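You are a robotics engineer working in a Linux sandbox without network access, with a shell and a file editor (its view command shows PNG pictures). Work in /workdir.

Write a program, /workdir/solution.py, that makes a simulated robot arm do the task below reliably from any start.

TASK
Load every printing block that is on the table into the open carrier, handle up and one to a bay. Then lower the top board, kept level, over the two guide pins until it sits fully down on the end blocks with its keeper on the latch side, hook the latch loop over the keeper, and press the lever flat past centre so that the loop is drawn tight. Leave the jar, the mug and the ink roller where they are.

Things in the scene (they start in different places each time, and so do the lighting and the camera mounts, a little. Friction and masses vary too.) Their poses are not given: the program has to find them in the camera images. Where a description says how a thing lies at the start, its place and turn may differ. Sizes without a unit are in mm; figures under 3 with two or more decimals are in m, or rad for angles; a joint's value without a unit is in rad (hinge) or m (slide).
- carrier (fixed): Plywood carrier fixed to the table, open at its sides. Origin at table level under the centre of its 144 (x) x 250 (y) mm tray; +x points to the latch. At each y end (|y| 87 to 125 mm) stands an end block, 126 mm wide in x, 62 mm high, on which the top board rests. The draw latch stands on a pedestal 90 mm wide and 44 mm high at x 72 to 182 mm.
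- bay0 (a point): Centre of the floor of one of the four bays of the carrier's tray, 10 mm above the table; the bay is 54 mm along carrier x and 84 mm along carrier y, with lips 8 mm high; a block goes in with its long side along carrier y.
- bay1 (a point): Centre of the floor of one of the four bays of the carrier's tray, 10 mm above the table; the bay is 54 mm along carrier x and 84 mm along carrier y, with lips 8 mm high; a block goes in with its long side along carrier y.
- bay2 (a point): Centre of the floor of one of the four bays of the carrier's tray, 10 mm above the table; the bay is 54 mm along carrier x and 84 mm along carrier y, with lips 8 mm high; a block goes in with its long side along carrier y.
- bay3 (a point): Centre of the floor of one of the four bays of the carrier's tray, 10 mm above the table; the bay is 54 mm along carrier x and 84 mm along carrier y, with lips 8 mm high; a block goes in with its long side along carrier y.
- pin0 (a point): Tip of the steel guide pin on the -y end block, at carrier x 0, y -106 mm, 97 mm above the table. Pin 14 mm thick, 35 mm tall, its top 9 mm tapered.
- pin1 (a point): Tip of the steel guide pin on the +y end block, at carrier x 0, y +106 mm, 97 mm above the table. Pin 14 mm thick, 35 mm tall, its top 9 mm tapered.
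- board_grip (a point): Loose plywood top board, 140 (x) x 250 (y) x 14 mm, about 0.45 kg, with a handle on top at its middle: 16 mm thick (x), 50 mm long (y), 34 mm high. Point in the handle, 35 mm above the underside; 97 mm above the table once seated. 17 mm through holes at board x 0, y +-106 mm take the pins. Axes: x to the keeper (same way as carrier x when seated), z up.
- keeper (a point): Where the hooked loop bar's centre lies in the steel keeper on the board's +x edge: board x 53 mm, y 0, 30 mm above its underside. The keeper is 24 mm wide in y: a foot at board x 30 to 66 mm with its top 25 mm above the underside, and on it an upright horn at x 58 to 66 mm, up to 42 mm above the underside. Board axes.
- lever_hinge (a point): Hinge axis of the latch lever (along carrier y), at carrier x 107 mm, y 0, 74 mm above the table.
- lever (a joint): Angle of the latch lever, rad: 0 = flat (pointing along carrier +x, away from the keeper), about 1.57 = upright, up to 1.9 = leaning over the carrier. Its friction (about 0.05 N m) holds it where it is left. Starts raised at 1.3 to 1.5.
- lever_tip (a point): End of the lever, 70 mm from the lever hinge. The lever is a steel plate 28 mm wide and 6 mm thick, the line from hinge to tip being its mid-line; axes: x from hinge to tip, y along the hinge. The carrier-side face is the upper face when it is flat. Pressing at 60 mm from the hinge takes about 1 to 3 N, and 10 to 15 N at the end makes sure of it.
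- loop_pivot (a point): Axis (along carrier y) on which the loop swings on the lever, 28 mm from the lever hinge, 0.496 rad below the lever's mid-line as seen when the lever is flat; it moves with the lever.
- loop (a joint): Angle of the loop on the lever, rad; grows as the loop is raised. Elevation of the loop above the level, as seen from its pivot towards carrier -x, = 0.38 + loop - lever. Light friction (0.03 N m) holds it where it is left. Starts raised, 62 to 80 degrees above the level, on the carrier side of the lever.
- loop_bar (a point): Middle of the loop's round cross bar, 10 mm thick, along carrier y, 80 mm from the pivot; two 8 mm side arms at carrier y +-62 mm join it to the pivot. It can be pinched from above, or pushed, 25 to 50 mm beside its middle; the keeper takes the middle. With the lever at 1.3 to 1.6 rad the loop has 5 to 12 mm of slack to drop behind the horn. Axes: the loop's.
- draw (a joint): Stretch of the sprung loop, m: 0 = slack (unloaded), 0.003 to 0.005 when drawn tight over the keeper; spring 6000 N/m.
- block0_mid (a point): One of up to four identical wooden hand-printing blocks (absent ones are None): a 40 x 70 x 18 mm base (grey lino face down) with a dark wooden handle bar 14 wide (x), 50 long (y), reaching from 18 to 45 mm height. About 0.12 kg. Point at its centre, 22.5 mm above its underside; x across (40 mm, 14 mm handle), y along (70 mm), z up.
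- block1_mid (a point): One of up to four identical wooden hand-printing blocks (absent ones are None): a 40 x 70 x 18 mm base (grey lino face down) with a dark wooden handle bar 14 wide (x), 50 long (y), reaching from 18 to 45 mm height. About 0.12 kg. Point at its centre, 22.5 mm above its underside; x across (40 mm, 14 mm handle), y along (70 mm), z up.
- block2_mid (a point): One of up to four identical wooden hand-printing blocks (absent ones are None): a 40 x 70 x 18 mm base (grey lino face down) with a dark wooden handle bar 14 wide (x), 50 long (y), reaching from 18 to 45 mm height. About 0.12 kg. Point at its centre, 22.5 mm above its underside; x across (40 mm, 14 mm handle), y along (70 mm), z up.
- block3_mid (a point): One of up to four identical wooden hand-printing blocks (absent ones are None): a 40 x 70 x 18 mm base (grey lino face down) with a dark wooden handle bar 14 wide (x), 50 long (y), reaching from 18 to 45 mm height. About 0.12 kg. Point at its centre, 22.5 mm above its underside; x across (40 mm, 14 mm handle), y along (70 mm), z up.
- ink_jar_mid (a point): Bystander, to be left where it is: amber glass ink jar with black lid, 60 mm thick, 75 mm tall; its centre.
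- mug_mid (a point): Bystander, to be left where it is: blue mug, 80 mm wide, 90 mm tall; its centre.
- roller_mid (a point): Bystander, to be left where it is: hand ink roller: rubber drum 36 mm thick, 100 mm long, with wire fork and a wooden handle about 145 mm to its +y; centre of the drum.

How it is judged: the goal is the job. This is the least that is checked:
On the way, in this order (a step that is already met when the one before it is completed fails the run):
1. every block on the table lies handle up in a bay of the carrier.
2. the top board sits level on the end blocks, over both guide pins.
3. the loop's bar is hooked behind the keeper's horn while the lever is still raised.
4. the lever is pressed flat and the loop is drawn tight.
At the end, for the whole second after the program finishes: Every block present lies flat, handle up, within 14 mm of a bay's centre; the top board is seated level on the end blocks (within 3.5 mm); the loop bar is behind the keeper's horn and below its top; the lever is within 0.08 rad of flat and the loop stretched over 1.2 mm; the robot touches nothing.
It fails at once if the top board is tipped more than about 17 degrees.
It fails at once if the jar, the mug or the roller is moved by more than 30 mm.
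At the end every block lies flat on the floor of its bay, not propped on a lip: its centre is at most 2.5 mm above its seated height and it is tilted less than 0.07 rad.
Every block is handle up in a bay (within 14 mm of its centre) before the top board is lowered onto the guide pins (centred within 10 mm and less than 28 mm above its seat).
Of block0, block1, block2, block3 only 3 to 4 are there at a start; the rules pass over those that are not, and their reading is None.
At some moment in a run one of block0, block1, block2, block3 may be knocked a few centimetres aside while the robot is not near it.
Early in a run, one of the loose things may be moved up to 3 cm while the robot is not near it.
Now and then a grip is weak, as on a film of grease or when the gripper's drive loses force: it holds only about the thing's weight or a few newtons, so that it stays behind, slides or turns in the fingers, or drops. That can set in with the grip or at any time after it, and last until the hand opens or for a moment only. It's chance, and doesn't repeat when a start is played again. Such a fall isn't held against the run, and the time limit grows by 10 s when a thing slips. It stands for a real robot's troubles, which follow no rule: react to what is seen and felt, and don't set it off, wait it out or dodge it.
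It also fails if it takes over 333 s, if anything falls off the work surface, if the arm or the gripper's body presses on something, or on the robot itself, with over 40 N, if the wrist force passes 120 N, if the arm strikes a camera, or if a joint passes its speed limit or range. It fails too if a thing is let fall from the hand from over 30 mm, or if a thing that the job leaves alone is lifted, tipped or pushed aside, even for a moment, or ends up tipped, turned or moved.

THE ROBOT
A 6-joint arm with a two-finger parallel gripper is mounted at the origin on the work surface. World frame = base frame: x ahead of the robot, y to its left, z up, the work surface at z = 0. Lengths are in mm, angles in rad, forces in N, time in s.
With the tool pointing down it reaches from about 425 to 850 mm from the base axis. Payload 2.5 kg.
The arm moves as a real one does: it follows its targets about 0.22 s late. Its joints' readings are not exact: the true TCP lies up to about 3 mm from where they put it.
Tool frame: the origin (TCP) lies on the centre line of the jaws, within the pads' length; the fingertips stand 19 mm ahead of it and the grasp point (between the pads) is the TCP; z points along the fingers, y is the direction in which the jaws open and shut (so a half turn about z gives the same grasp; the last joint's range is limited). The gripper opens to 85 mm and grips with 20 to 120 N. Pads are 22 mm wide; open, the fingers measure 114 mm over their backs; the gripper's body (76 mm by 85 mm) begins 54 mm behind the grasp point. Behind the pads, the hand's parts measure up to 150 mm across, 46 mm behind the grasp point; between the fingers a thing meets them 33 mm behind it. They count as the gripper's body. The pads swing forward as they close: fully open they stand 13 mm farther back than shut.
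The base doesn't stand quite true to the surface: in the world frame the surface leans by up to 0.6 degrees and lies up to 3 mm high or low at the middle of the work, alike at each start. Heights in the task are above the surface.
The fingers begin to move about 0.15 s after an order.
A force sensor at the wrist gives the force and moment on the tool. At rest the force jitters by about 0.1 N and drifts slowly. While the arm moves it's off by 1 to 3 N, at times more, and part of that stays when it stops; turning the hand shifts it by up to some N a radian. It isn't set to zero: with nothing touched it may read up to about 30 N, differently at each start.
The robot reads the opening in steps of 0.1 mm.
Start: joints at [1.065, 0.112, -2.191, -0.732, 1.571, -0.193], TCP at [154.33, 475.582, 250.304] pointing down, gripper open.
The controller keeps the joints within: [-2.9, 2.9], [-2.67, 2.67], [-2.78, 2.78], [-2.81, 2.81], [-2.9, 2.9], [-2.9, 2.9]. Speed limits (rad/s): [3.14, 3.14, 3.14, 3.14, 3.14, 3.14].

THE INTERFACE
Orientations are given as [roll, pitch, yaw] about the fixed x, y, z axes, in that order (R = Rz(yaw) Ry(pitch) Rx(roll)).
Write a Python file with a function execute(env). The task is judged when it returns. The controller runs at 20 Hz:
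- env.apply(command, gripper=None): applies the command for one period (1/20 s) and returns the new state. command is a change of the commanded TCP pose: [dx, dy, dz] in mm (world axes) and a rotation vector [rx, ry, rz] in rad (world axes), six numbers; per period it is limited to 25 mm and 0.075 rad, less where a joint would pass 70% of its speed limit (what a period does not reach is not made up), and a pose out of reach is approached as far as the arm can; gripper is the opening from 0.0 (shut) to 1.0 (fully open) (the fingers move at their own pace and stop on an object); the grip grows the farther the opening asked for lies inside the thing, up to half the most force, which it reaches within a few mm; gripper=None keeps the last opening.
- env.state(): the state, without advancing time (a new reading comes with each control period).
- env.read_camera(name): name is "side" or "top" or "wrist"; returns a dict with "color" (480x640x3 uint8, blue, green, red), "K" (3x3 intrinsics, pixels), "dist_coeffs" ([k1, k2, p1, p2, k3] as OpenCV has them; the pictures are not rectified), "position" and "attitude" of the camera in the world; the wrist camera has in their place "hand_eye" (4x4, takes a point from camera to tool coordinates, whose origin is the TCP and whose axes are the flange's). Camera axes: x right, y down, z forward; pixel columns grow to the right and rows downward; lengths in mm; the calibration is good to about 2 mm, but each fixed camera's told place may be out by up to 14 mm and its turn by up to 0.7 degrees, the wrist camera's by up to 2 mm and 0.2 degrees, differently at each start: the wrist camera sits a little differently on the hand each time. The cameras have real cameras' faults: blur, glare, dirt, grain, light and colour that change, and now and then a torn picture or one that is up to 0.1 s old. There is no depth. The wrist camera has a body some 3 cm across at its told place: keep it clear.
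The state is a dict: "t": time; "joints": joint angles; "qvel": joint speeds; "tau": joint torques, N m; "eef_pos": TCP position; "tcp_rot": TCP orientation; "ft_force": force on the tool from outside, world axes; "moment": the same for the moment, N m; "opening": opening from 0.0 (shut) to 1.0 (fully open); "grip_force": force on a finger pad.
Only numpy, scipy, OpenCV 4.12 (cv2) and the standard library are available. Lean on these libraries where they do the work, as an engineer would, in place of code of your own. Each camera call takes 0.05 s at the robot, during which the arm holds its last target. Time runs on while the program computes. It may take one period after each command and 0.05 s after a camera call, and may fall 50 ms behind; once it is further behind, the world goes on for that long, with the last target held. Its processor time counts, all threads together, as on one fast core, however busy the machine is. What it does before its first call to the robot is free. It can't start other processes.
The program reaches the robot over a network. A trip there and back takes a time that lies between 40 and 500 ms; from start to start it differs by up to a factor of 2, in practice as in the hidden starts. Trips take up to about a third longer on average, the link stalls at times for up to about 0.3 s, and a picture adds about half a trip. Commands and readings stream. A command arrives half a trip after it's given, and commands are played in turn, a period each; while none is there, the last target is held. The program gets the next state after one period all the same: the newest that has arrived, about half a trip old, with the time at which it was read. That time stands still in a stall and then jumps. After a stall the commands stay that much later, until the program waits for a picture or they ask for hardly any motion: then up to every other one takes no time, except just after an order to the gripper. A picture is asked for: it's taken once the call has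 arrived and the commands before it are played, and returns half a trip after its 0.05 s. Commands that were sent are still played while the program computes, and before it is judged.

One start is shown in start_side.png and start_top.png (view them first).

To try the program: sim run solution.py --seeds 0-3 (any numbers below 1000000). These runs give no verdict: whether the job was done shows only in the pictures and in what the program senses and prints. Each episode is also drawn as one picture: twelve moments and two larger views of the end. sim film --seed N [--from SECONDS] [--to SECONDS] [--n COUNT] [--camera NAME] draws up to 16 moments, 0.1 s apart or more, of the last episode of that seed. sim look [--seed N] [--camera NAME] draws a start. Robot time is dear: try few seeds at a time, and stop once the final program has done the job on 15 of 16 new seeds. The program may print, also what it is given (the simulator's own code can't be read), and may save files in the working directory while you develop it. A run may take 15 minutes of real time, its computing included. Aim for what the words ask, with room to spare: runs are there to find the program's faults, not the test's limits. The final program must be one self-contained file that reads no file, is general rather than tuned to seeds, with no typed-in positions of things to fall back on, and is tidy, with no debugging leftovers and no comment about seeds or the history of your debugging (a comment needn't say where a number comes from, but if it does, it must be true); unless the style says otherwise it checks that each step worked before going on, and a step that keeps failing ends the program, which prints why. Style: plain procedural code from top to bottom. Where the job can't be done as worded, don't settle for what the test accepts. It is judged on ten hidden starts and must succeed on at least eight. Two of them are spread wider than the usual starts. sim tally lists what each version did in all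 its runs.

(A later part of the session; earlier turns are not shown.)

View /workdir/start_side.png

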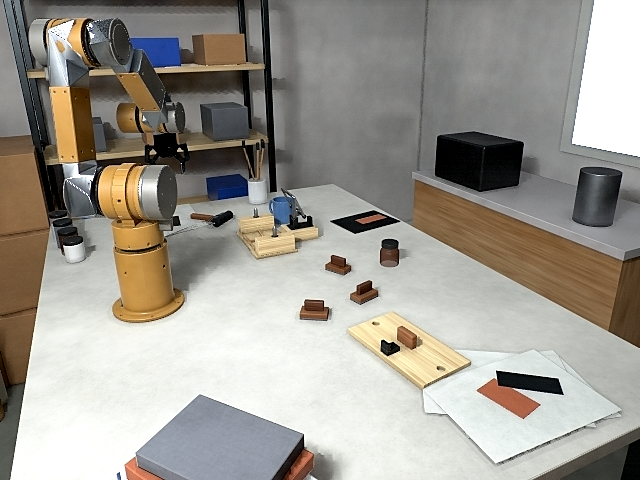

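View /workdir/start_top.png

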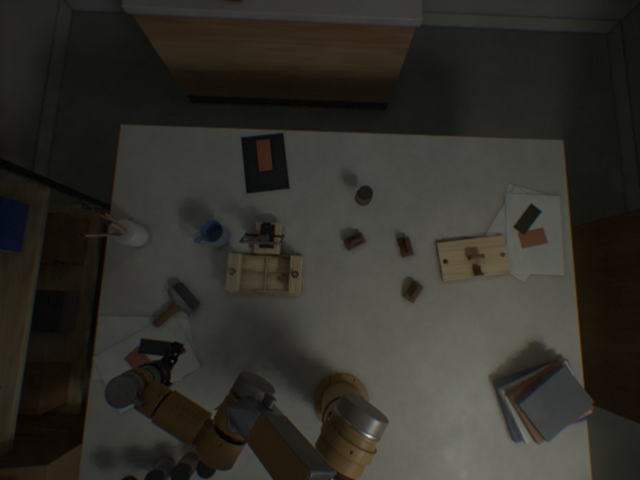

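```bash
cd /workdir; python3 show.py 78646 6 9 14 19 20 23 24 25 26 27 29 34; python3 st.py 42797 153 173 10;sim film --seed 7 --from 158 --to 172 --n 8 --camera side; sim film --seed 3 --from 146 --to 160 --n 12 --camera side
```

View /workdir/m.png

View /workdir/pics/film_20_3.png

```text
153.32 [ 414.3 -286.9  225. ] [ 414.4 -286.9  225. ] [-0.2 -0.  -0.6] 85.0 0.0 85.0
153.53 [ 414.3 -286.9  225. ] [ 414.2 -286.9  224.7] [-0.2  0.  -0.6] 85.0 0.0 
154.03 [ 414.3 -286.8  224.5] [ 412.3 -287.7  221.6] [-0.1 -0.4 -0.6] 85.0 0.0 
154.48 [ 412.6 -287.4  221.6] [ 408.8 -289.1  215.6] [-0.1 -0.  -0.2] 85.0 0.0 
155.02 [ 408.9 -289.   215.3] [ 404.  -291.   207.6] [-0.2 -0.8  0.5] 85.0 0.0 
155.53 [ 404.  -291.   206.9] [ 398.5 -293.2  198.1] [-0.4 -0.1 -0.8] 85.0 0.0 
156.01 [ 398.7 -293.2  197.9] [ 392.5 -295.6  188. ] [-0.  -0.1  0. ] 85.0 0.0 
156.53 [ 392.6 -295.8  187.5] [ 386.5 -298.   177.9] [-0.5 -1.2 -0.4] 85.0 0.0 
157.03 [ 386.7 -298.3  177.4] [ 381.  -300.2  168.5] [ 1.  -0.7  1.2] 85.0 0.0 
157.53 [ 381.3 -300.6  168.2] [ 376.3 -302.1  160.7] [-0.3 -0.8 -1.2] 85.0 0.0 
158.03 [ 376.9 -302.5  160.7] [ 373.  -303.4  155. ] [-0.9 -1.2 -0.3] 85.0 0.0 
158.53 [ 373.7 -303.8  155.2] [ 371.3 -304.1  152.2] [-0.7 -0.6 -0.4] 85.0 0.0 
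159.03 [ 371.6 -304.2  152.3] [ 371.2 -304.1  152. ] [-0.6 -0.2 -0.4] 85.0 0.0 
159.53 [ 371.2 -304.2  152. ] [ 371.2 -304.1  148.5] [-0.6 -0.5 -0.4] 85.0 0.0 
159.99 [ 371.7 -304.1  145.4] [ 371.2 -304.1   82.5] [ 0.3 -0.2  0.5] 85.0 0.0 
160.53 [ 370.1 -304.2   79.6] [ 371.2 -304.1   62.6] [-1.3 -0.7 -0.6] 85.0 0.0 
161.03 [ 371.3 -304.    60.5] [ 371.2 -304.1   36.3] [-0.6 -0.7  0.4] 85.0 0.0 
161.52 [ 371.2 -304.2   35.1] [ 371.2 -304.1   24.7] [ 0.   0.1 -0.6] 85.0 0.0 
162.01 [ 371.2 -304.2   25.1] [ 371.2 -304.1   24.7] [-0.9 -0.4 -0.3] 85.0 0.0 
162.22 [ 371.2 -304.2   24.8] [ 371.2 -304.1   24.7] [-0.8 -0.3  0.1] 85.0 0.0 0.0
162.52 [ 371.2 -304.1   24.7] [ 371.2 -304.1   24.7] [-0.8 -0.3 -0.1] 85.0 0.0 
163.00 [ 371.6 -304.4   25.1] [ 371.2 -304.1   25.5] [-0.2  0.2  2. ] 68.7 67.9 
163.46 [ 371.2 -304.1   25.5] [ 371.2 -304.1   49.7] [-0.7 -0.3 -2. ] 68.7 67.9 
164.03 [ 370.3 -304.2   48.6] [ 371.2 -304.1   49.7] [-0.3 -0.2 -2.3] 68.7 67.7 
164.52 [ 371.  -304.4   49.3] [ 371.2 -304.1   49.6] [-0.6 -0.9 -2. ] 68.7 67.8 
165.03 [ 370.5 -303.5   48. ] [ 371.2 -304.1   49.6] [-0.7  0.  -0.9] 68.7 67.8 
165.48 [ 371.  -303.6   48.7] [ 371.2 -304.1   48.9] [-0.9 -0.5 -2.3] 68.7 67.8 
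166.03 [ 371.3 -304.1   47.8] [ 371.2 -304.1   33.4] [-0.2 -0.5 -1.1] 68.7 67.8 
166.53 [ 371.1 -304.1   32.3] [ 371.2 -304.1   24.6] [-1.  -0.3 -1.1] 68.7 67.8 
167.03 [ 371.3 -304.4   25.3] [ 371.2 -304.1   24.6] [-0.4  0.1  1.2] 68.7 67.9 
167.50 [ 371.3 -304.4   25.1] [ 371.2 -304.1   24.6] [-0.3  0.6  3.6] 68.7 68.2 
168.03 [ 371.4 -304.4   25.1] [ 371.2 -304.1   24.6] [-0.7  0.2  5. ] 68.7 68.2 
168.53 [ 371.3 -304.4   25.1] [ 371.2 -304.1   24.6] [-0.7  0.4  4.9] 68.7 68.2 
169.02 [ 371.4 -304.4   25. ] [ 371.2 -304.1   24.6] [-1.   0.3  5.7] 68.7 68.2 
169.53 [ 371.4 -304.4   25. ] [ 371.2 -304.1   24.6] [-1.   0.1  5.7] 68.7 68.3 
170.03 [ 371.4 -304.4   25. ] [ 371.2 -304.1   24.6] [-1.1  0.2  5.7] 68.7 68.3 
170.53 [ 371.4 -304.4   25. ] [ 371.2 -304.1   24.6] [-1.   0.1  5.6] 68.7 68.3 
170.85 [ 371.4 -304.4   25. ] [ 371.2 -304.1   24.6] [-1.4  0.2  6. ] 68.7 68.3 
171.53 [ 371.4 -304.4   25. ] [ 371.2 -304.1   24.6] [-1.4  0.1  6.1] 68.7 68.3 
172.02 [ 371.4 -304.4   25. ] [ 371.2 -304.1   24.6] [-1.3  0.1  6.2] 68.7 68.3 
picture: /workdir/pics/part_5_7.png
picture: /workdir/pics/part_6_3.png
```

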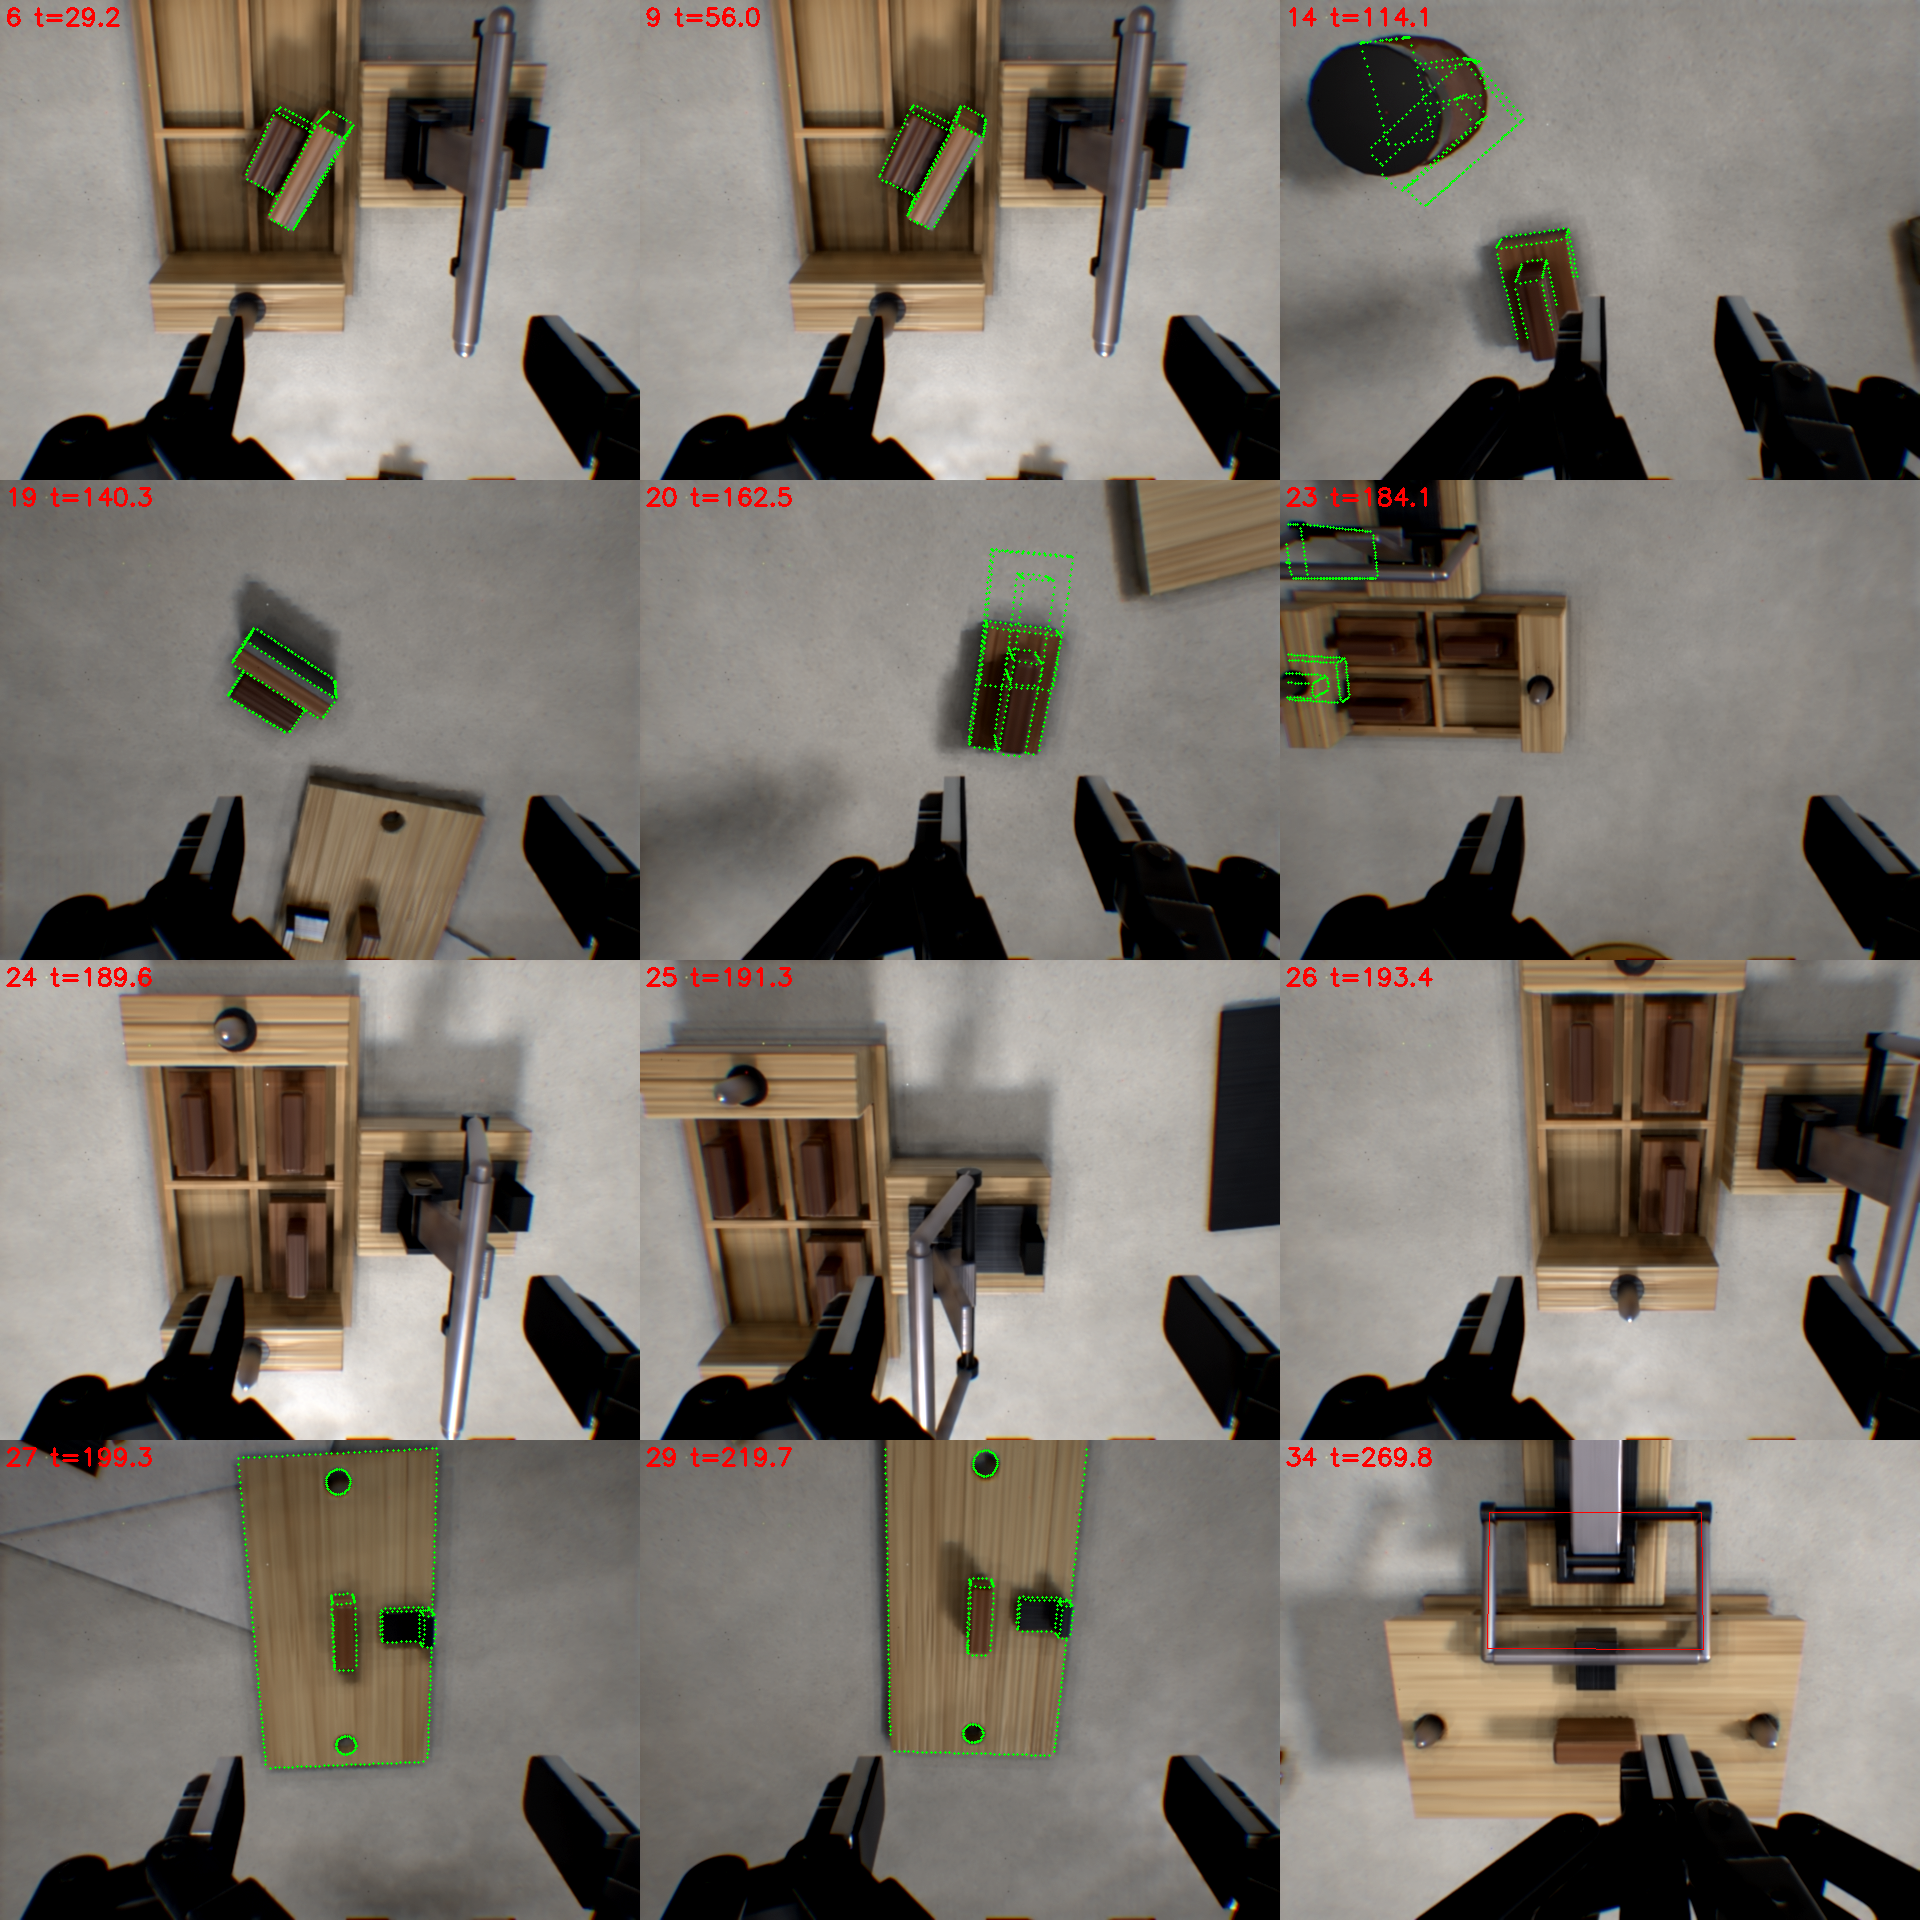

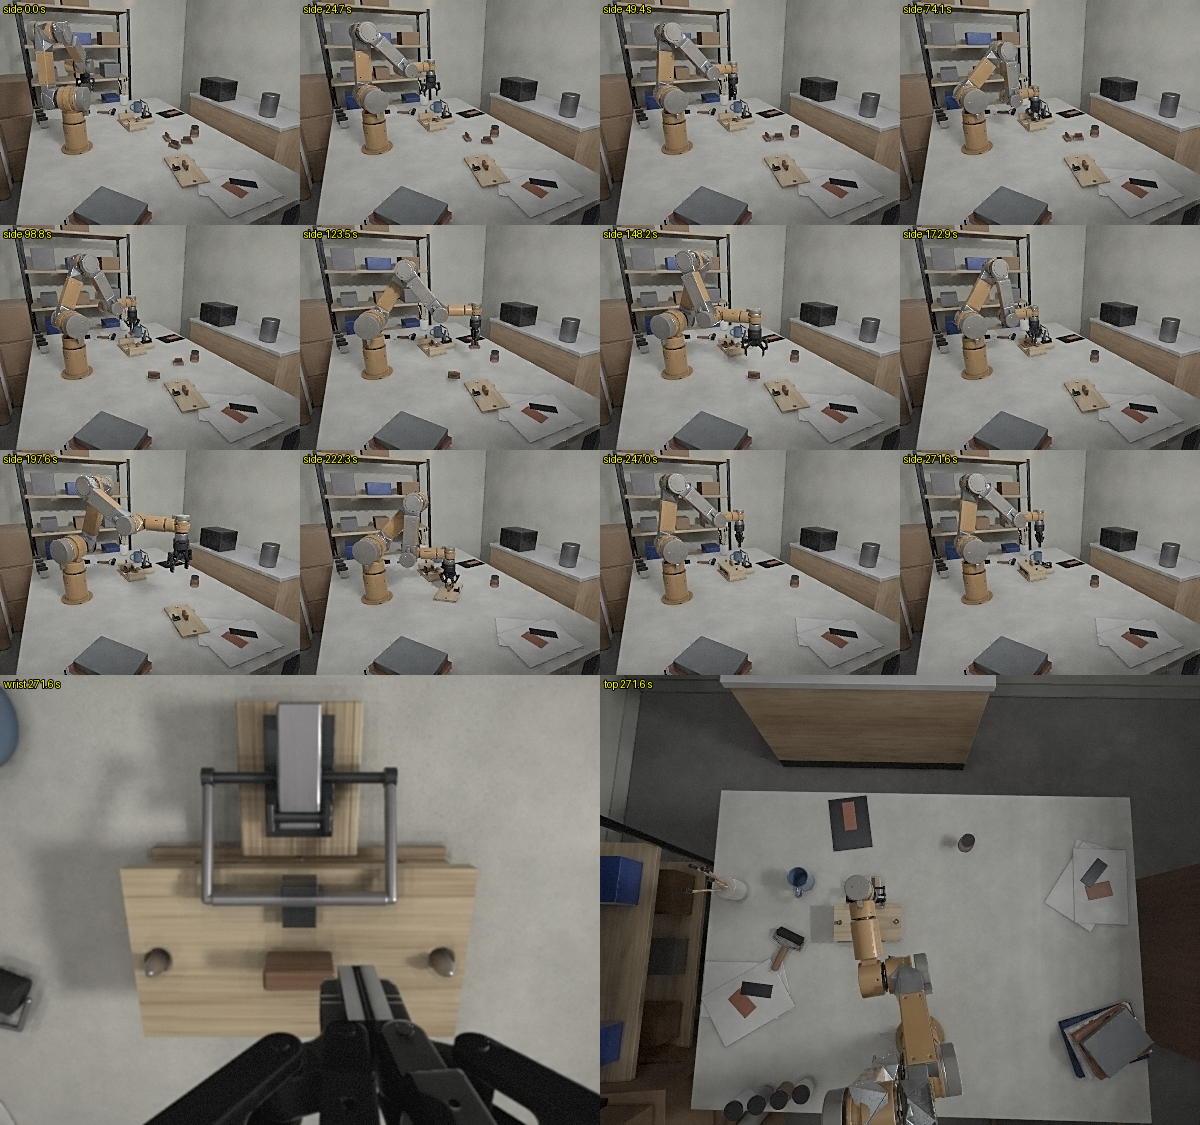

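```bash
cd /workdir; python3 - <<'E'
s=open('solution.py').read()
def rep(a,b):
    global s
    assert a in s,a
    s=s.replace(a,b)
def between(a,b,new):
    global s
    i=s.index(a);j=s.index(b,i) if b else len(s);s=s[:i]+new+s[j:]
rep("1.15 if fallen(T) else 0","1.3 if fallen(T) else 0")
rep('''def find_blocks(views, carrier, keep_out, any_attitude, around=None):
    """Poses of the blocks in the first wrist picture; with around, only those near that pose, nearest first."""
    view = views[0]
''','''def find_blocks(views, scene, around=None):
    """Poses of the blocks in the first wrist picture; with around, only those near that pose, nearest first.

    Blocks are taken to stand on the table, except close to where one has fallen.
    """
    view, carrier, falls = views[0], scene["carrier"], scene["falls"]
    keep_out = [(carrier, PEDESTAL), (scene["board"], (-30, 30, -50, 50))]
    if falls:
        keep_out += [(carrier, (x - 27, x + 27, y - 42, y + 42)) for x, y in scene["filled"]]
    else:
        keep_out += [(carrier, TRAY), (scene["board"], (-55, 55, -110, 110))]
''')
rep("0.06 if any_attitude else 0.15","0.06 if falls else 0.15")
rep('''            found.append(fit_block(views, patch, carrier, any_attitude))
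            DBG('found', view, BLOCK, *found[-1])
            found = [(T, merit) for T, merit in found if merit > 0.9]
''','''            T, merit = fit_block(views, patch, carrier, any(distance(pose(*patch), fall) < 150 for fall in falls))
            DBG('found', view, BLOCK, T, merit)
            if merit > (0.85 if around is None else 1.0):
                found.append((T, merit))
''')
between("def taken_ground(","def sweep(","")
rep('find_blocks([picture(arm)], carrier, taken_ground(scene), scene["dropped"])','find_blocks([picture(arm)], scene)')
rep('find_blocks(views, carrier, taken_ground(scene), scene["dropped"], rough)','find_blocks(views, scene, rough)')
rep('''        if len(blocks) + len(scene["filled"]) >= len(BAYS):
            break
''','')
rep('''        odd = fallen(rough) or (scene["dropped"] and inside(carrier, rough[:3, 3], AROUND_TRAY))
''','''        by_carrier = inside(carrier, rough[:3, 3], AROUND_TRAY)
        odd = fallen(rough) or (by_carrier and any(distance(rough, fall) < 100 for fall in scene["falls"]))
''')
rep('''            stops = [tool(*rough[:2, 3], 225, heading(carrier) + np.pi / 2) @ pose(x, y, 0) for x, y in ((-25, -40), (5, 35))]
''','''            yaw = heading(carrier) + np.pi / 2 if by_carrier else azimuth(rough) + towards_board(scene)
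            stops = [tool(*rough[:2, 3], 225, yaw) @ pose(x, y, 0) for x, y in ((-25, -40), (5, 35))]
''')
rep('''                scene["dropped"], swept, mishaps = True, False, mishaps + 2
''','''                swept, mishaps = False, mishaps + 2
            scene["falls"] += amiss
''')
rep('''            places.append(right_block(arm, scene, block, blocks[1:] + places))
''','''            places.append(right_block(arm, scene, block, blocks[1:] + places))
            scene["falls"].append(places[-1])
''')
rep('''        scene["dropped"], mishaps = True, mishaps + 1
        tray_clear = not inside(carrier, arm["landing"], AROUND_TRAY, 40)
        places.insert(0, pose(*arm["landing"][:2], carrier[2, 3], heading(block)))
''','''        mishaps += 1
        places.insert(0, pose(*arm["landing"][:2], carrier[2, 3], heading(block)))
        scene["falls"].append(places[0])
        tray_clear = not inside(carrier, arm["landing"], AROUND_TRAY, 40)
''')
rep('"dropped": False','"falls": []')
rep('''lowest(block) + 6 - lowest''','''lowest(block) + 9 - lowest''')
rep('''        move(arm, release, 40)
        settle(arm)
''','''        move(arm, release, 40)
        pause(arm, 0.4)
''')
rep('''    move(arm, grasp, 60)
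    settle(arm)
''','''    move(arm, grasp, 60)
    pause(arm, 0.6)
''')
rep('''    for T in path:
        step(arm, T)
    settle(arm)
''','''    for T in path:
        if len(load) and not holding(arm):
            break
        step(arm, T)
    settle(arm)
''')
rep('''(tool-frame points) off the latch."""''','''(tool-frame points) off the latch.

    Stops early if the load is lost.
    """''')
rep("lambda: jaw_gap(arm) < 5 or arm","lambda: jaw_gap(arm) < width + 1 or arm")
rep('''    pause(arm, 0.2)
    return abs''','''    pause(arm, 0.3)
    return abs''')
rep("BLOCK_GRIP, BLOCK_GAP = 43.0, 36.0   # TCP height above the underside, jaw gap for the approach","BLOCK_GRIP, BLOCK_GAP = 44.0, 32.0   # TCP height above the underside, jaw gap for coming and going")
rep("(back + 6, 35), (6, 25)]","(back + 6, 35), (5, 25)]")
rep("(0, 0), (0, 3), (0, -3), (3, 0), (-3, 0)","(0, 0), (-3, 0), (0, 3), (0, -3), (3, 0)")
rep('''    grasp = (board if tilt(board) > 0.03 else levelled(board)) @ tool(0, 0, BOARD_GRIP, np.pi / 2)
    held = relative(grasp, board if tilt(board) > 0.03 else levelled(board))
''','''    if tilt(board) < 0.03:
        board = levelled(board)
    grasp = board @ tool(0, 0, BOARD_GRIP, np.pi / 2)
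    held = relative(grasp, board)
''')
between("    for _ in range(8):\n        frame, lever","        elif lever > 1.0",'''    for _ in range(7):
        frame, lever, elevation, drawn = look_at_latch(arm, carrier)
        report(arm, f"lever at {lever:.2f} rad, loop " + ("drawn" if drawn else f"at {elevation:.2f} rad"))
        if drawn and felt_flat and lever < 0.45:
            return
        if felt_hooked and (drawn or loop_bar(lever, elevation)[2] < KEEPER[2] + 12):
            felt_flat = press_lever(arm, frame, lever)
''')
rep('''        close_latch(arm, carrier)
''','''        close_latch(arm, carrier)
        report(arm, "latch closed: done")
''')
rep("            DBG('short', short)\n","            DBG('short', short)\n")
open('master.py','w').write(s)
E
cat > build.sh <<'E'
grep -v "DBG(" master.py > solution.py; cat master.py dbg.py > dev.py; echo "QUIET=('pin','cover')" >> dev.py
E
sh build.sh; sed -i 's/from solution import/from master import/' show.py; awk 'length>120{print FILENAME": "FNR": "length}' solution.py; wc -l solution.py; sed -n '/# -* finding things/,$p' solution.py
```

```text
solution.py: 179: 131
solution.py: 838: 121
solution.py: 871: 130
solution.py: 875: 122
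solution.py: 888: 122
solution.py: 1006: 126
solution.py: 1183: 133
1307 solution.py
# ---------------------------------------------------------------- finding things

def survey(arm):
    """Rough poses of the carrier, the board and the blocks from the top camera."""
    for _ in range(4):
        view = picture(arm, "top")
        carrier, carrier_score = spot(view, CARRIER_LOOK)
        board, board_score = spot(view, BOARD_LOOK, [(carrier, AROUND_TRAY)])
        if min(carrier_score, board_score) > 0.45:
            return carrier, board, spot_blocks(view, [(carrier, TRAY), (carrier, PEDESTAL), (board, TRAY)])
    raise RuntimeError("the top camera does not show the carrier and the board")


def locate(arm, name, model, rough, viewpoint, carrier, attitudes=(np.eye(4),)):
    """Pose of the carrier or the board, fitted from a viewpoint in its own frame, and the picture used."""
    for aside in 0, 0, 20, -20:
        travel(arm, levelled(rough) @ pose(aside, 0, 0) @ viewpoint, carrier)
        view = picture(arm)
        T = search(view, model, [levelled(rough) @ pose(0, 0, 0, a) for a in np.arange(-0.12, 0.13, 0.03)], 40)[0]
        T, support = max((fit([view], model, T @ A, (10, 10, 6, 0.1, 0.004, 0.004 + tilt(A) / 2)) for A in attitudes),
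                         key=lambda result: result[1])
        if support > 0.42 and distance(T, rough) < 30:
            return T, view
        if support > 0.25:
            rough = T
    raise RuntimeError(f"the wrist camera cannot make out the {name}")


def measure_carrier(arm, rough):
    """Exact pose of the carrier; also notes the colour of its plywood, to tell the blocks from it."""
    rough, _ = locate(arm, "carrier", CARRIER, rough, tool(15, 20, 290, np.pi / 2), rough)
    carrier, view = locate(arm, "carrier", CARRIER, rough, tool(0, 35, 235, np.pi / 2), rough)
    floor = place(carrier, box_faces((-57, 57, -80, 80, 10, 18), 8))
    arm["plywood"] = np.median(sample(colours(view)[0], view, floor[None]))
    return levelled(carrier)


def sweep(arm, scene):
    """Look over the table between the carrier and the board for blocks."""
    carrier = scene["carrier"]
    first, last = azimuth(carrier), azimuth(scene["board"])
    blocks = []
    step(arm, gap=FULL_OPENING)
    for radius, share in (490, 0.3), (490, 0.72), (690, 0.72), (690, 0.3):
        a = first + share * (last - first)
        travel(arm, tool(radius * np.cos(a), radius * np.sin(a), 350, a), carrier)
        for T in find_blocks([picture(arm)], scene):
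            if all(distance(T, other) > 38 for other in blocks):
                blocks.append(T)
    return blocks


def look_at_block(arm, scene, rough):
    """Close look at a place; returns the blocks around it, nearest first.

    A block that may have fallen is looked at from two places, which fixes its height and attitude.
    """
    carrier, blocks = scene["carrier"], []
    for _ in range(3):
        by_carrier = inside(carrier, rough[:3, 3], AROUND_TRAY)
        odd = fallen(rough) or (by_carrier and any(distance(rough, fall) < 100 for fall in scene["falls"]))
        step(arm, gap=FULL_OPENING if odd else BLOCK_GAP)
        if odd:
            yaw = heading(carrier) + np.pi / 2 if by_carrier else azimuth(rough) + towards_board(scene)
            stops = [tool(*rough[:2, 3], 225, yaw) @ pose(x, y, 0) for x, y in ((-25, -40), (5, 35))]
        else:
            stops = [above(choose_grasp(scene, levelled(rough), ())[0], carrier)]
        views = []
        for T in stops:
            travel(arm, T, carrier)
            views.insert(0, picture(arm))
        blocks = find_blocks(views, scene, rough)
        if not blocks or (distance(blocks[0], rough) < 35 and (odd or not fallen(blocks[0]))):
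            break
        rough = blocks[0]
    return blocks


def bay_cover(view, carrier, bay):
    """Points over the middle of a bay, and which of them show red wood and which lino."""
    x, y = bay
    points = place(carrier, box_faces((x - 18, x + 18, y - 30, y + 30, 24, 28), 4))
    wood, lino = (sample(image, view, points[None])[0] > 0.5 for image in block_colours(view))
    return points, wood, lino


def offset_in_bay(view, carrier, bay):
    """Offset from the bay's centre of a block seen lying flat in it well clear of the lips, or None."""
    others = [(carrier, CARRIER["solids"])]
    centre = carrier @ pose(*bay, BAY_FLOOR)
    starts = search(view, BLOCK, [centre @ pose(0, 0, 0, a) for a in np.arange(-0.15, 0.16, 0.05)], 12, others)
    T, merit = best_block([view], starts[:3], (4, 4, 1, 0.05, 0.005, 0.005), others)
    if merit > 1.0 and inside(centre, place(T, BLOCK_CORNERS), (-20, 20, -35, 35), 5).all():
        return relative(centre, T)[:2, 3]
    return None


def check_bays(arm, scene):
    """Bring the list of filled bays up to date; returns the places in the tray where a block lies amiss."""
    carrier, filled, amiss = scene["carrier"], [], []
    step(arm, gap=FULL_OPENING)
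    travel(arm, carrier @ tool(0, -5, 235, np.pi / 2), carrier)
    view = picture(arm)
    for bay in BAYS:
        points, wood, lino = bay_cover(view, carrier, bay)
        if wood.mean() > 0.2 and (bay in scene["filled"] or offset_in_bay(view, carrier, bay) is not None):
            filled.append(bay)
        elif wood.mean() > 0.1 and (wood | lino).mean() > 0.25:
            amiss.append(pose(*points[wood | lino, :2].mean(0), carrier[2, 3]))
    scene["filled"] = filled
    return amiss


def slipped(view, held):
    """Poses that a held thing may have taken by sliding out of the jaws or turning between them."""
    return [view["tool"] @ pose(0, 0, slide, 0, turn) @ held
            for slide in (0, 5, 10, 15) for turn in (-0.24, -0.12, 0, 0.12, 0.24)]


def block_in_hand(arm, held):
    """The held block's likeliest pose in the tool frame, and how much lower than that it may hang."""
    view = picture(arm)
    _, merit = best_block([view], [view["tool"] @ held], (0.5, 1.5, 0.5, 0.02, 0.005, 0.005))
    other, other_merit = best_block([view], search(view, BLOCK, slipped(view, held), 8)[:3], (2, 3, 2, 0.02, 0.01, 0.05))
    if other_merit > merit + 0.3:
        return relative(view["tool"], other), 3.0
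    return held, max(0, lowest(view["tool"] @ held) - lowest(other)) * (other_merit > merit)


def board_in_hand(arm, held):
    """Pose of the held board in the tool frame, seen afresh."""
    view = picture(arm)
    T, support = fit([view], BOARD, view["tool"] @ held, (2, 2, 2, 0.02, 0.003, 0.02))
    if support < 0.45:
        T, support = max([(T, support + 0.05)] + [fit([view], BOARD, start, (2, 4, 3, 0.02, 0.003, 0.06))
                                                  for start in slipped(view, held)], key=lambda result: result[1])
    return relative(view["tool"], T) if support > 0.35 else held


# ---------------------------------------------------------------- blocks

def handle_yaw(block):
    """Direction in which the handle of a fallen block points."""
    return np.arctan2(block[1, 2], block[0, 2])


def towards_board(scene):
    """Quarter turn from the outward direction to the way round the base from the carrier to the board."""
    return np.copysign(np.pi / 2, azimuth(scene["board"]) - azimuth(scene["carrier"]))


def grasp_options(block):
    """Ways to grip a block from above: (TCP, yaw of the jaws' travel, approach gap, width, penalty)."""
    across, along, up = block[:3, :3].T
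    if not fallen(block):
        rise = max(0, 25 * np.sin(tilt(block)) - 3)
        return [(place(block, (0, shift, BLOCK_GRIP)) + (0, 0, rise), heading(block), gap, 14, abs(shift) / 5 + (gap < BLOCK_GAP))
                for shift in (0, -12, 12) for gap in (BLOCK_GAP, 26)]
    heights = place(block, BLOCK_CORNERS)[:, 2]
    options = []
    for axis, centre, gap, width, penalty in (along, 9, FULL_OPENING, 70, 2), (across, 9, 64, 40, 1), (up, 21, 72, 42, 0):
        if abs(axis[2]) < (0.4 if axis is not up else 0.75):
            x, y, z = place(block, (0, 0, centre))
            z = max(z + 3, heights.max() - 27, heights.min() + 24)
            options.append(((x, y, z), np.arctan2(axis[1], axis[0]), gap, width, penalty))
    return options


def choose_grasp(scene, block, neighbours):
    """The grasp that keeps clearest of everything and suits the set-down: (pose, gap, width, blocked)."""
    carrier = scene["carrier"]
    handy = handle_yaw(block) - towards_board(scene) if fallen(block) else heading(carrier) + 1.2
    things = [(carrier, CARRIER["solids"]), (scene["board"], BOARD["solids"])]
    things += [(T, BLOCK["solids"]) for T in [*neighbours, *(carrier @ pose(*bay, BAY_FLOOR) for bay in scene["filled"])]]
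    choices = []
    for position, jaw_yaw, gap, width, penalty in grasp_options(block):
        points = hand_points(gap)
        for yaw in jaw_yaw - np.pi / 2, jaw_yaw + np.pi / 2:
            grasp = tool(*position, yaw)
            path = [raised(grasp, dz) for dz in (0, 12, 25, 50, 75, 100)]
            blocked = hits(path[:3], points, things, 0.5)
            cost = penalty + 20 * bool(blocked) + blocked / 10 + abs(wrap(yaw - handy)) / 2
            cost += min(hits(path, points, [(carrier, [RAISED_LATCH])], 4) / 4, 10)
            cost += 100 * wound_up(grasp)
            choices.append((cost, (grasp, gap, width, blocked)))
    if not choices:
        raise RuntimeError("a block lies in an attitude that cannot be gripped from above")
    return min(choices, key=lambda choice: choice[0])[1]


def above(grasp, carrier, load=()):
    """Lowest pose over a grasp from which the hand can look and travel."""
    points = np.vstack([hand_points(BLOCK_GAP), np.reshape(load, (-1, 3))])
    for height in max(HOVER, grasp[2, 3] + 60), 205, 240:
        T = raised(grasp, height - grasp[2, 3])
        if not hits([T], points, [(carrier, [RAISED_LATCH])], 5):
            break
    return T


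def way_down(goal, carrier, loaded):
    """Waypoints above a pose; in the tray they swerve to take the knuckles under the raised loop."""
    x, _, z = relative(carrier, goal)[:3, 3]
    if not inside(carrier, goal[:3, 3], (6, 72, -90, 90)) or z > 80:
        return [raised(goal, 30 if not loaded else 16)]
    back = min(x - 6, 24)
    steps = [(back, 62), (back, 20), (0, 16)] if loaded else [(back + 6, 62), (back + 6, 35), (5, 25)]
    return [pose(*(carrier[:3, 0] * -dx + (0, 0, dz))) @ goal for dx, dz in steps]


def let_go(arm, gap, carrier):
    """Open the jaws and rise to travelling height."""
    set_gap(arm, gap)
    down = arm["target"]
    for T in [*way_down(down, carrier, False)[::-1], above(down, carrier)]:
        move(arm, T, 160)


def pick_block(arm, scene, block, neighbours):
    """Lift a block; returns its pose in the tool frame, or None.

    The hand feels its way down to a block that lies in a tight spot or is not flat on the table.
    """
    carrier = scene["carrier"]
    grasp, gap, width, blocked = choose_grasp(scene, block, neighbours)
    held = relative(grasp, block)
    top = above(grasp, carrier)
    step(arm, gap=gap)
    if distance(top, arm["target"]) > 35 or np.linalg.norm(difference(top, arm["target"])[3:]) > 0.3:
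        travel(arm, top, carrier)
    careful = blocked or tilt(block) > 0.03 or block[2, 3] > carrier[2, 3] + 6
    for T in way_down(grasp, carrier, False):
        move(arm, raised(T, 12 * bool(careful)))
    if careful:
        move(arm, raised(grasp, arm["target"][2, 3] - grasp[2, 3]))
        pause(arm, 1.0)
        feel_down(arm, arm["target"][2, 3] - grasp[2, 3], 6, force(arm), 6.0)
    else:
        move(arm, grasp, 90)
        settle(arm)
    arm["landing"] = grasp[:3, 3]
    if arm["target"][2, 3] > grasp[2, 3] + 12 or not clamp(arm, width, 4 if width == 14 else 12):
        let_go(arm, gap, carrier)
        return None
    load = place(held, BLOCK_CORNERS)
    top = above(grasp, carrier, load)
    for T in [*way_down(grasp, carrier, True)[:0:-1], raised(top, max(0, PIN_TIP + 12 - lowest(top @ held)))]:
        move(arm, T, 200)
    return held


def set_block(arm, scene, held, bay):
    """Carry the held block to a bay and set it down; True if it was felt and seen to lie there.

    How far across the bay each block lands from its centre corrects the aim for the next.
    """
    carrier = scene["carrier"]
    hover = carrier @ tool(*bay, HOVER - carrier[2, 3], np.pi / 2)
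    hung = tool(0, 0, 0, 0) @ pose(held[0, 3], 0, -BLOCK_GRIP, np.pi / 2)
    travel(arm, hover, carrier, place(hung, BLOCK_CORNERS))
    if not holding(arm):
        return False
    held, doubt = block_in_hand(arm, hung)
    base = place(tool(0, 0, 0, np.pi / 2) @ held, corners(BLOCK["solids"][0]))
    x, y, _ = base.mean(0)
    goal = carrier @ tool(bay[0] + scene["aim"] - x, bay[1] - y, BAY_FLOOR - base[:, 2].min(), np.pi / 2)
    for T in way_down(goal, carrier, True):
        move(arm, raised(T, max(0, doubt - 8)), 170)
        if not holding(arm):
            move(arm, raised(arm["target"], 10))
            let_go(arm, BLOCK_GAP, carrier)
            return False
    rest = force(arm)
    if not follow(arm, segment(arm["target"], raised(goal, 3 + doubt), 25), 10, rest):
        feel_down(arm, 9 + doubt, 5, rest)
    on_floor = holding(arm) and measured(arm)[2, 3] - goal[2, 3] < 4.5
    let_go(arm, BLOCK_GAP, carrier)
    travel(arm, carrier @ tool(bay[0] / 2, bay[1] - 15, HOVER + 10, np.pi / 2), carrier)
    view = picture(arm)
    offset = offset_in_bay(view, carrier, bay)
    if offset is not None:
        scene["aim"] = np.clip(scene["aim"] - 0.7 * offset[0], -4, 4)
    return offset is not None or (on_floor and bay_cover(view, carrier, bay)[1].mean() > 0.5)


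def elbow_room(scene, points, neighbours):
    """By how much there is room at each point to stand a fallen block up."""
    def gap_to(T, box):
        p = place(np.linalg.inv(T), points)[:, :2]
        return np.linalg.norm(p - np.clip(p, box[0::2], box[1::2]), axis=1)

    gaps = [gap_to(scene["carrier"], TRAY) - 135, gap_to(scene["carrier"], PEDESTAL) - 135, gap_to(scene["board"], TRAY) - 65]
    return np.min(gaps + [gap_to(levelled(T), (0, 0, 0, 0)) - 140 for T in neighbours], axis=0)


def stand_up(arm, carrier, block):
    """Grip a fallen block with the hand leaning one way, lean it the other way and let the block settle on its base."""
    yaw = handle_yaw(block)
    axis = np.array([np.sin(yaw), -np.cos(yaw), 0])
    position, _, gap, width, _ = min(grasp_options(block), key=lambda option: abs(np.cos(option[1] - yaw)))
    grasp = turned(tool(*position, yaw), -0.52 * axis)
    release = turned(grasp, min(1.4, tilt(block) - 0.2) * axis)
    release = raised(release, lowest(block) + 9 - lowest(release @ relative(grasp, block)))
    step(arm, gap=gap)
    travel(arm, tool(*position[:2], HOVER, yaw), carrier)
    move(arm, raised(grasp, 45))
    move(arm, grasp, 60)
    pause(arm, 0.6)
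    if clamp(arm, width, 6):
        move(arm, raised(grasp, 25), 100)
        move(arm, raised(release, 25))
        move(arm, release, 40)
        pause(arm, 0.4)
    set_gap(arm, FULL_OPENING)
    pause(arm, 0.3)
    move(arm, raised(arm["target"], 70), 120)
    move(arm, tool(*position[:2], HOVER, yaw))


def right_block(arm, scene, block, neighbours):
    """One step towards getting a fallen block upright; returns where to look for it next.

    It is first laid in the clear with its handle pointing round the base towards the board,
    the direction in which the wrist can lean far both ways.
    """
    carrier = scene["carrier"]
    side, between = towards_board(scene), np.linspace(azimuth(carrier), azimuth(scene["board"]), 40)
    sites = np.array([(r * np.cos(a), r * np.sin(a), 0) for r in (480, 520, 560) for a in between])
    room = elbow_room(scene, sites, neighbours)
    in_line = abs(wrap(handle_yaw(block) - azimuth(block) - side)) < 0.4 and 450 < np.hypot(*block[:2, 3]) < 590
    if in_line and elbow_room(scene, block[None, :3, 3], neighbours)[0] > min(0, room.max() - 25):
        stand_up(arm, carrier, block)
        return pose(*block[:2, 3], carrier[2, 3], heading(block))
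    held = pick_block(arm, scene, block, neighbours)
    if held is None:
        return block
    x, y, _ = sites[np.argmax(room)]
    laid = turned(block, (0, 0, np.arctan2(y, x) + side - handle_yaw(block)))
    laid = pose(x - block[0, 3], y - block[1, 3], carrier[2, 3] + 5 - lowest(block)) @ laid
    if wound_up(laid @ np.linalg.inv(held)):
        laid = turned(laid, (0, 0, np.pi))
    goal = laid @ np.linalg.inv(held)
    travel(arm, raised(goal, arm["target"][2, 3] - goal[2, 3]), carrier, place(held, BLOCK_CORNERS))
    if not holding(arm):
        return pose(*(arm["landing"] - block[:3, 3])) @ block
    move(arm, raised(goal, 12), 150)
    follow(arm, segment(arm["target"], goal, 12), 8, force(arm))
    let_go(arm, FULL_OPENING, carrier)
    return laid


def load_blocks(arm, scene, places):
    """Work through the places where blocks may be until the bays are full or a fresh sweep finds nothing."""
    carrier = scene["carrier"]
    known, mishaps, swept, tray_clear = 3, 0, False, True
    while mishaps < 9:
        finished = len(scene["filled"]) == len(BAYS) or (swept and not places)
        if finished or not tray_clear:
            amiss = check_bays(arm, scene)
            tray_clear = not amiss
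            if finished and tray_clear and len(scene["filled"]) >= known:
                return
            if finished:
                report(arm, "a block is missing from the bays")
                swept, mishaps = False, mishaps + 2
            scene["falls"] += amiss
            places = amiss[:1] + [T for T in places if not inside(carrier, T[:3, 3], (-60, 60, -87, 87))]
        if not places:
            places, swept = sweep(arm, scene), True
            continue
        places.sort(key=lambda T: fallen(T) and not inside(carrier, T[:3, 3], AROUND_TRAY))
        blocks = look_at_block(arm, scene, places.pop(0))
        if not blocks or not (tray_clear or inside(carrier, blocks[0][:3, 3], TRAY)):
            mishaps += not tray_clear
            continue
        block, swept = blocks[0], False
        places = [T for T in places if distance(T, block) > 38]
        known = min(len(BAYS), max(known, len(scene["filled"]) + 1))
        if fallen(block):
            report(arm, "a block has fallen over")
            places.append(right_block(arm, scene, block, blocks[1:] + places))
            scene["falls"].append(places[-1])
            mishaps += 1
            continue
        free = [bay for bay in BAYS if bay not in scene["filled"]]
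        if inside(carrier, block[:3, 3], TRAY):
            free.sort(key=lambda bay: distance(block, carrier @ pose(*bay, 0)))
        held = pick_block(arm, scene, block, blocks[1:])
        if held is not None and set_block(arm, scene, held, free[0]):
            scene["filled"].append(free[0])
            report(arm, f"block set in the bay at {free[0]}")
            continue
        report(arm, "a block did not reach its bay")
        mishaps += 1
        places.insert(0, pose(*arm["landing"][:2], carrier[2, 3], heading(block)))
        scene["falls"].append(places[0])
        tray_clear = not inside(carrier, arm["landing"], AROUND_TRAY, 40)
    raise RuntimeError("the blocks keep failing to reach their bays")


# ---------------------------------------------------------------- top board

def lower_onto_pins(arm, seated):
    """Lower the held board, yielding sideways to the pins; returns how far above its seat it stopped."""
    rest, bottom, waited = force(arm), seated[2, 3] - 4, 0
    while holding(arm) and waited < 20:
        load = force(arm) - rest
        if load[2] > 9 + 0.5 * min(np.hypot(*load[:2]), 20) or np.linalg.norm(load) > 50:
            step(arm, measured(arm))
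            break
        give = 0.1 * difference(measured(arm), arm["target"]) * (np.hypot(*load[:2]) > 4)
        left = arm["target"][2, 3] - bottom
        drop = min(left, PERIOD * (6 if 8 < left < 24 else 3.5))
        waited += drop < 0.01
        step(arm, pose(give[0], give[1], -drop) @ turned(arm["target"], (0, 0, give[5])))
    return measured(arm)[2, 3] - seated[2, 3]


def carry_board(arm, carrier, board):
    """Take the board by its handle, lower it over the pins and let go; ends with the hand above it."""
    if tilt(board) < 0.03:
        board = levelled(board)
    grasp = board @ tool(0, 0, BOARD_GRIP, np.pi / 2)
    held = relative(grasp, board)
    step(arm, gap=BOARD_GAP)
    move(arm, raised(grasp, 45))
    move(arm, grasp, 70)
    settle(arm)
    arm["landing"] = grasp[:3, 3]
    if clamp(arm, 16):
        if inside(carrier, board[:3, 3], AROUND_TRAY):
            if follow(arm, segment(grasp, raised(grasp, 125 + carrier[2, 3] - board[2, 3]), 9), 30, force(arm)):
                raise RuntimeError("the top board is jammed on the pins")
        else:
            move(arm, raised(grasp, 120), 170)
        hover = carrier @ pose(0, 0, 120) @ np.linalg.inv(held)
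        travel(arm, hover, carrier, place(held, BOARD["edges"][::4, :3]), 260)
        for dx, dy in (0, 0), (-3, 0), (0, 3), (0, -3), (3, 0):
            if not holding(arm):
                break
            held = board_in_hand(arm, held)
            seated = carrier @ pose(dx, dy, SEAT) @ np.linalg.inv(held)
            move(arm, raised(seated, PIN_TIP - SEAT + 4), 60)
            settle(arm)
            short = lower_onto_pins(arm, seated)
            if short < 20:
                break
            report(arm, "the top board caught on a pin")
            move(arm, raised(arm["target"], PIN_TIP - SEAT + 12 - short), 30)
            settle(arm)
        else:
            raise RuntimeError("the top board will not go over the pins")
    set_gap(arm, BOARD_GAP)
    move(arm, raised(arm["target"], 60), 200)


def board_from_top(arm, carrier):
    """Rough pose of a dropped board, with the arm swung out of the top camera's way."""
    a = azimuth(carrier) + 0.6
    travel(arm, tool(500 * np.cos(a), 500 * np.sin(a), 280, a), carrier)
    view = picture(arm, "top")
    board, score = spot(view, BOARD_LOOK, [(carrier, TRAY)])
    if score < 0.55:
        board, _ = spot(view, BOARD_LOOK)
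    return raised(board, carrier[2, 3] + SEAT * inside(carrier, board[:3, 3], TRAY))


def seat_board(arm, carrier, board):
    on_pins = [pose(0, 0, dz, 0, 0, roll) for dz, roll in ((0, 0), (15, 0), (30, 0), (8, 0.08), (8, -0.08), (17, 0.16), (17, -0.16))]
    for tries_left in range(5, -1, -1):
        step(arm, gap=FULL_OPENING)
        attitudes = on_pins if inside(carrier, board[:3, 3], TRAY) else on_pins[:1]
        board, _ = locate(arm, "top board", BOARD, board, tool(0, 10, 262, np.pi / 2), carrier, attitudes)
        off = relative(carrier @ pose(0, 0, SEAT), board)
        if np.hypot(*off[:2, 3]) < 6 and off[2, 3] < 4 and tilt(off) < 0.03 and abs(heading(off)) < 0.05:
            report(arm, "top board seated")
            return
        if not tries_left:
            raise RuntimeError("the top board keeps failing to reach its seat")
        carry_board(arm, carrier, board)
        left_at = pose(*arm["landing"])
        if distance(left_at, carrier) < 15:
            board = carrier @ pose(0, 0, SEAT)
        else:
            report(arm, "the top board slipped from the hand")
            if distance(left_at, board) > 10:
                board = board_from_top(arm, carrier)


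# ---------------------------------------------------------------- latch

def look_at_latch(arm, carrier):
    """The carrier's frame as seen in the orientation used at the latch, and the latch's state."""
    for aside in 0, 15, -15:
        travel(arm, carrier @ tool(62, aside - 20, 235, 0), carrier)
        view = picture(arm)
        start = search(view, BOARD, [carrier @ pose(0, 0, SEAT)], 6)[0]
        board, board_support = fit([view], BOARD, start, (3, 3, 3, 0.02, 0.01, 0.01))
        frame = pose(*board[:2, 3], (carrier[2, 3] + board[2, 3] - SEAT) / 2, heading(carrier))
        lever, elevation, drawn, support = read_latch(view, frame)
        if board_support > 0.3 and support > 0.4:
            return frame, lever, elevation, drawn
    raise RuntimeError("the wrist camera cannot make out the latch")


def fingertip_at(frame, point):
    """Tool pose, jaws along the carrier's y, with the middle of the shut fingertips at a carrier point."""
    return frame @ tool(point[0], point[1], point[2] + FINGERTIP, 0)


def hook_loop(arm, frame, lever, elevation):
    """Swing the loop down with the shut fingers, first from behind, then from above.

    The paths allow for the bar rolling on the finger, which would otherwise push the lever down.
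    Returns whether the bar came to rest at the height of the keeper's foot.
    """
    def at_bar(angle, dx, dz):
        return fingertip_at(frame, loop_bar(lever, angle) + (dx, -35, dz))

    handover, behind = np.radians(45), 5 + PAD_HALF_WIDTH
    if elevation > handover + 0.1:
        move(arm, at_bar(elevation, behind + 8, 22))
        move(arm, at_bar(elevation, behind + 8, -10), 80)
        move(arm, at_bar(elevation, behind, -10), 40)
        arc = [at_bar(e, behind, 5 * (elevation - e) - 10) for e in np.arange(elevation, handover, -0.018)]
        if follow(arm, arc, 15, force(arm)):
            move(arm, raised(arm["target"], 50), 80)
            return False
        move(arm, at_bar(handover, behind + 5, 16), 80)
        elevation = handover
    move(arm, at_bar(elevation, 1, 15), 80)
    settle(arm)
    rest = force(arm)
    last = min(elevation - 0.01, np.arcsin((KEEPER[2] + 4 - loop_pivot(lever)[2]) / 80))
    arc = [at_bar(e, 1 - 5 * (elevation - e), 5) for e in np.arange(elevation, last, -0.018)]
    move(arm, arc[0], 40)
    met = follow(arm, arc, 12, rest) or feel_down(arm, 10, 5, rest)
    bar_height = relative(frame, measured(arm))[2, 3] - FINGERTIP - 5
    move(arm, raised(arm["target"], 70))
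    return met and bar_height < KEEPER[2] + 5


def press_lever(arm, frame, lever):
    """Push the lever over along its arc and down onto its stop; returns whether it was felt to lie flat."""
    def on_lever(angle):
        return fingertip_at(frame, HINGE + 58 * ray(angle) + 3 * ray(angle + np.pi / 2) - (PAD_HALF_WIDTH, 0, 0))

    start = min(lever + 0.25, 1.85)
    move(arm, raised(on_lever(start), 40))
    move(arm, on_lever(start), 80)
    settle(arm)
    rest = force(arm)
    angles = np.r_[np.arange(start, 0.4, -0.025), np.arange(min(start, 0.4), 0.08, -0.012)]
    met = follow(arm, [on_lever(a) for a in angles], 20, rest) or feel_down(arm, 12, 11, rest)
    lever_height = relative(frame, measured(arm))[2, 3] - FINGERTIP - 3
    move(arm, raised(arm["target"], 70))
    return met and lever_height < HINGE[2] + 3.5


def close_latch(arm, carrier):
    step(arm, gap=0.0)
    felt_hooked = felt_flat = False
    for _ in range(7):
        frame, lever, elevation, drawn = look_at_latch(arm, carrier)
        report(arm, f"lever at {lever:.2f} rad, loop " + ("drawn" if drawn else f"at {elevation:.2f} rad"))
        if drawn and felt_flat and lever < 0.45:
            return
        if felt_hooked and (drawn or loop_bar(lever, elevation)[2] < KEEPER[2] + 12):
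            felt_flat = press_lever(arm, frame, lever)
        elif lever > 1.0:
            felt_hooked = hook_loop(arm, frame, lever, elevation)
        else:
            raise RuntimeError("the lever is down but the loop is not over the keeper")
    raise RuntimeError("the latch keeps failing to close")


# ---------------------------------------------------------------- the job

def execute(env):
    arm = {"env": env, "state": env.state(), "plywood": 0.0, "held_until": -np.inf}
    arm["target"] = measured(arm)
    try:
        carrier, board, places = survey(arm)
        carrier = measure_carrier(arm, carrier)
        board = raised(board, carrier[2, 3])
        scene = {"carrier": carrier, "board": board, "filled": [], "falls": [], "aim": -1.5}
        load_blocks(arm, scene, [raised(T, carrier[2, 3]) for T in places])
        report(arm, f"{len(scene['filled'])} blocks loaded")
        seat_board(arm, carrier, board)
        close_latch(arm, carrier)
        report(arm, "latch closed: done")
    except RuntimeError as error:
        report(arm, f"stopped: {error}")
```

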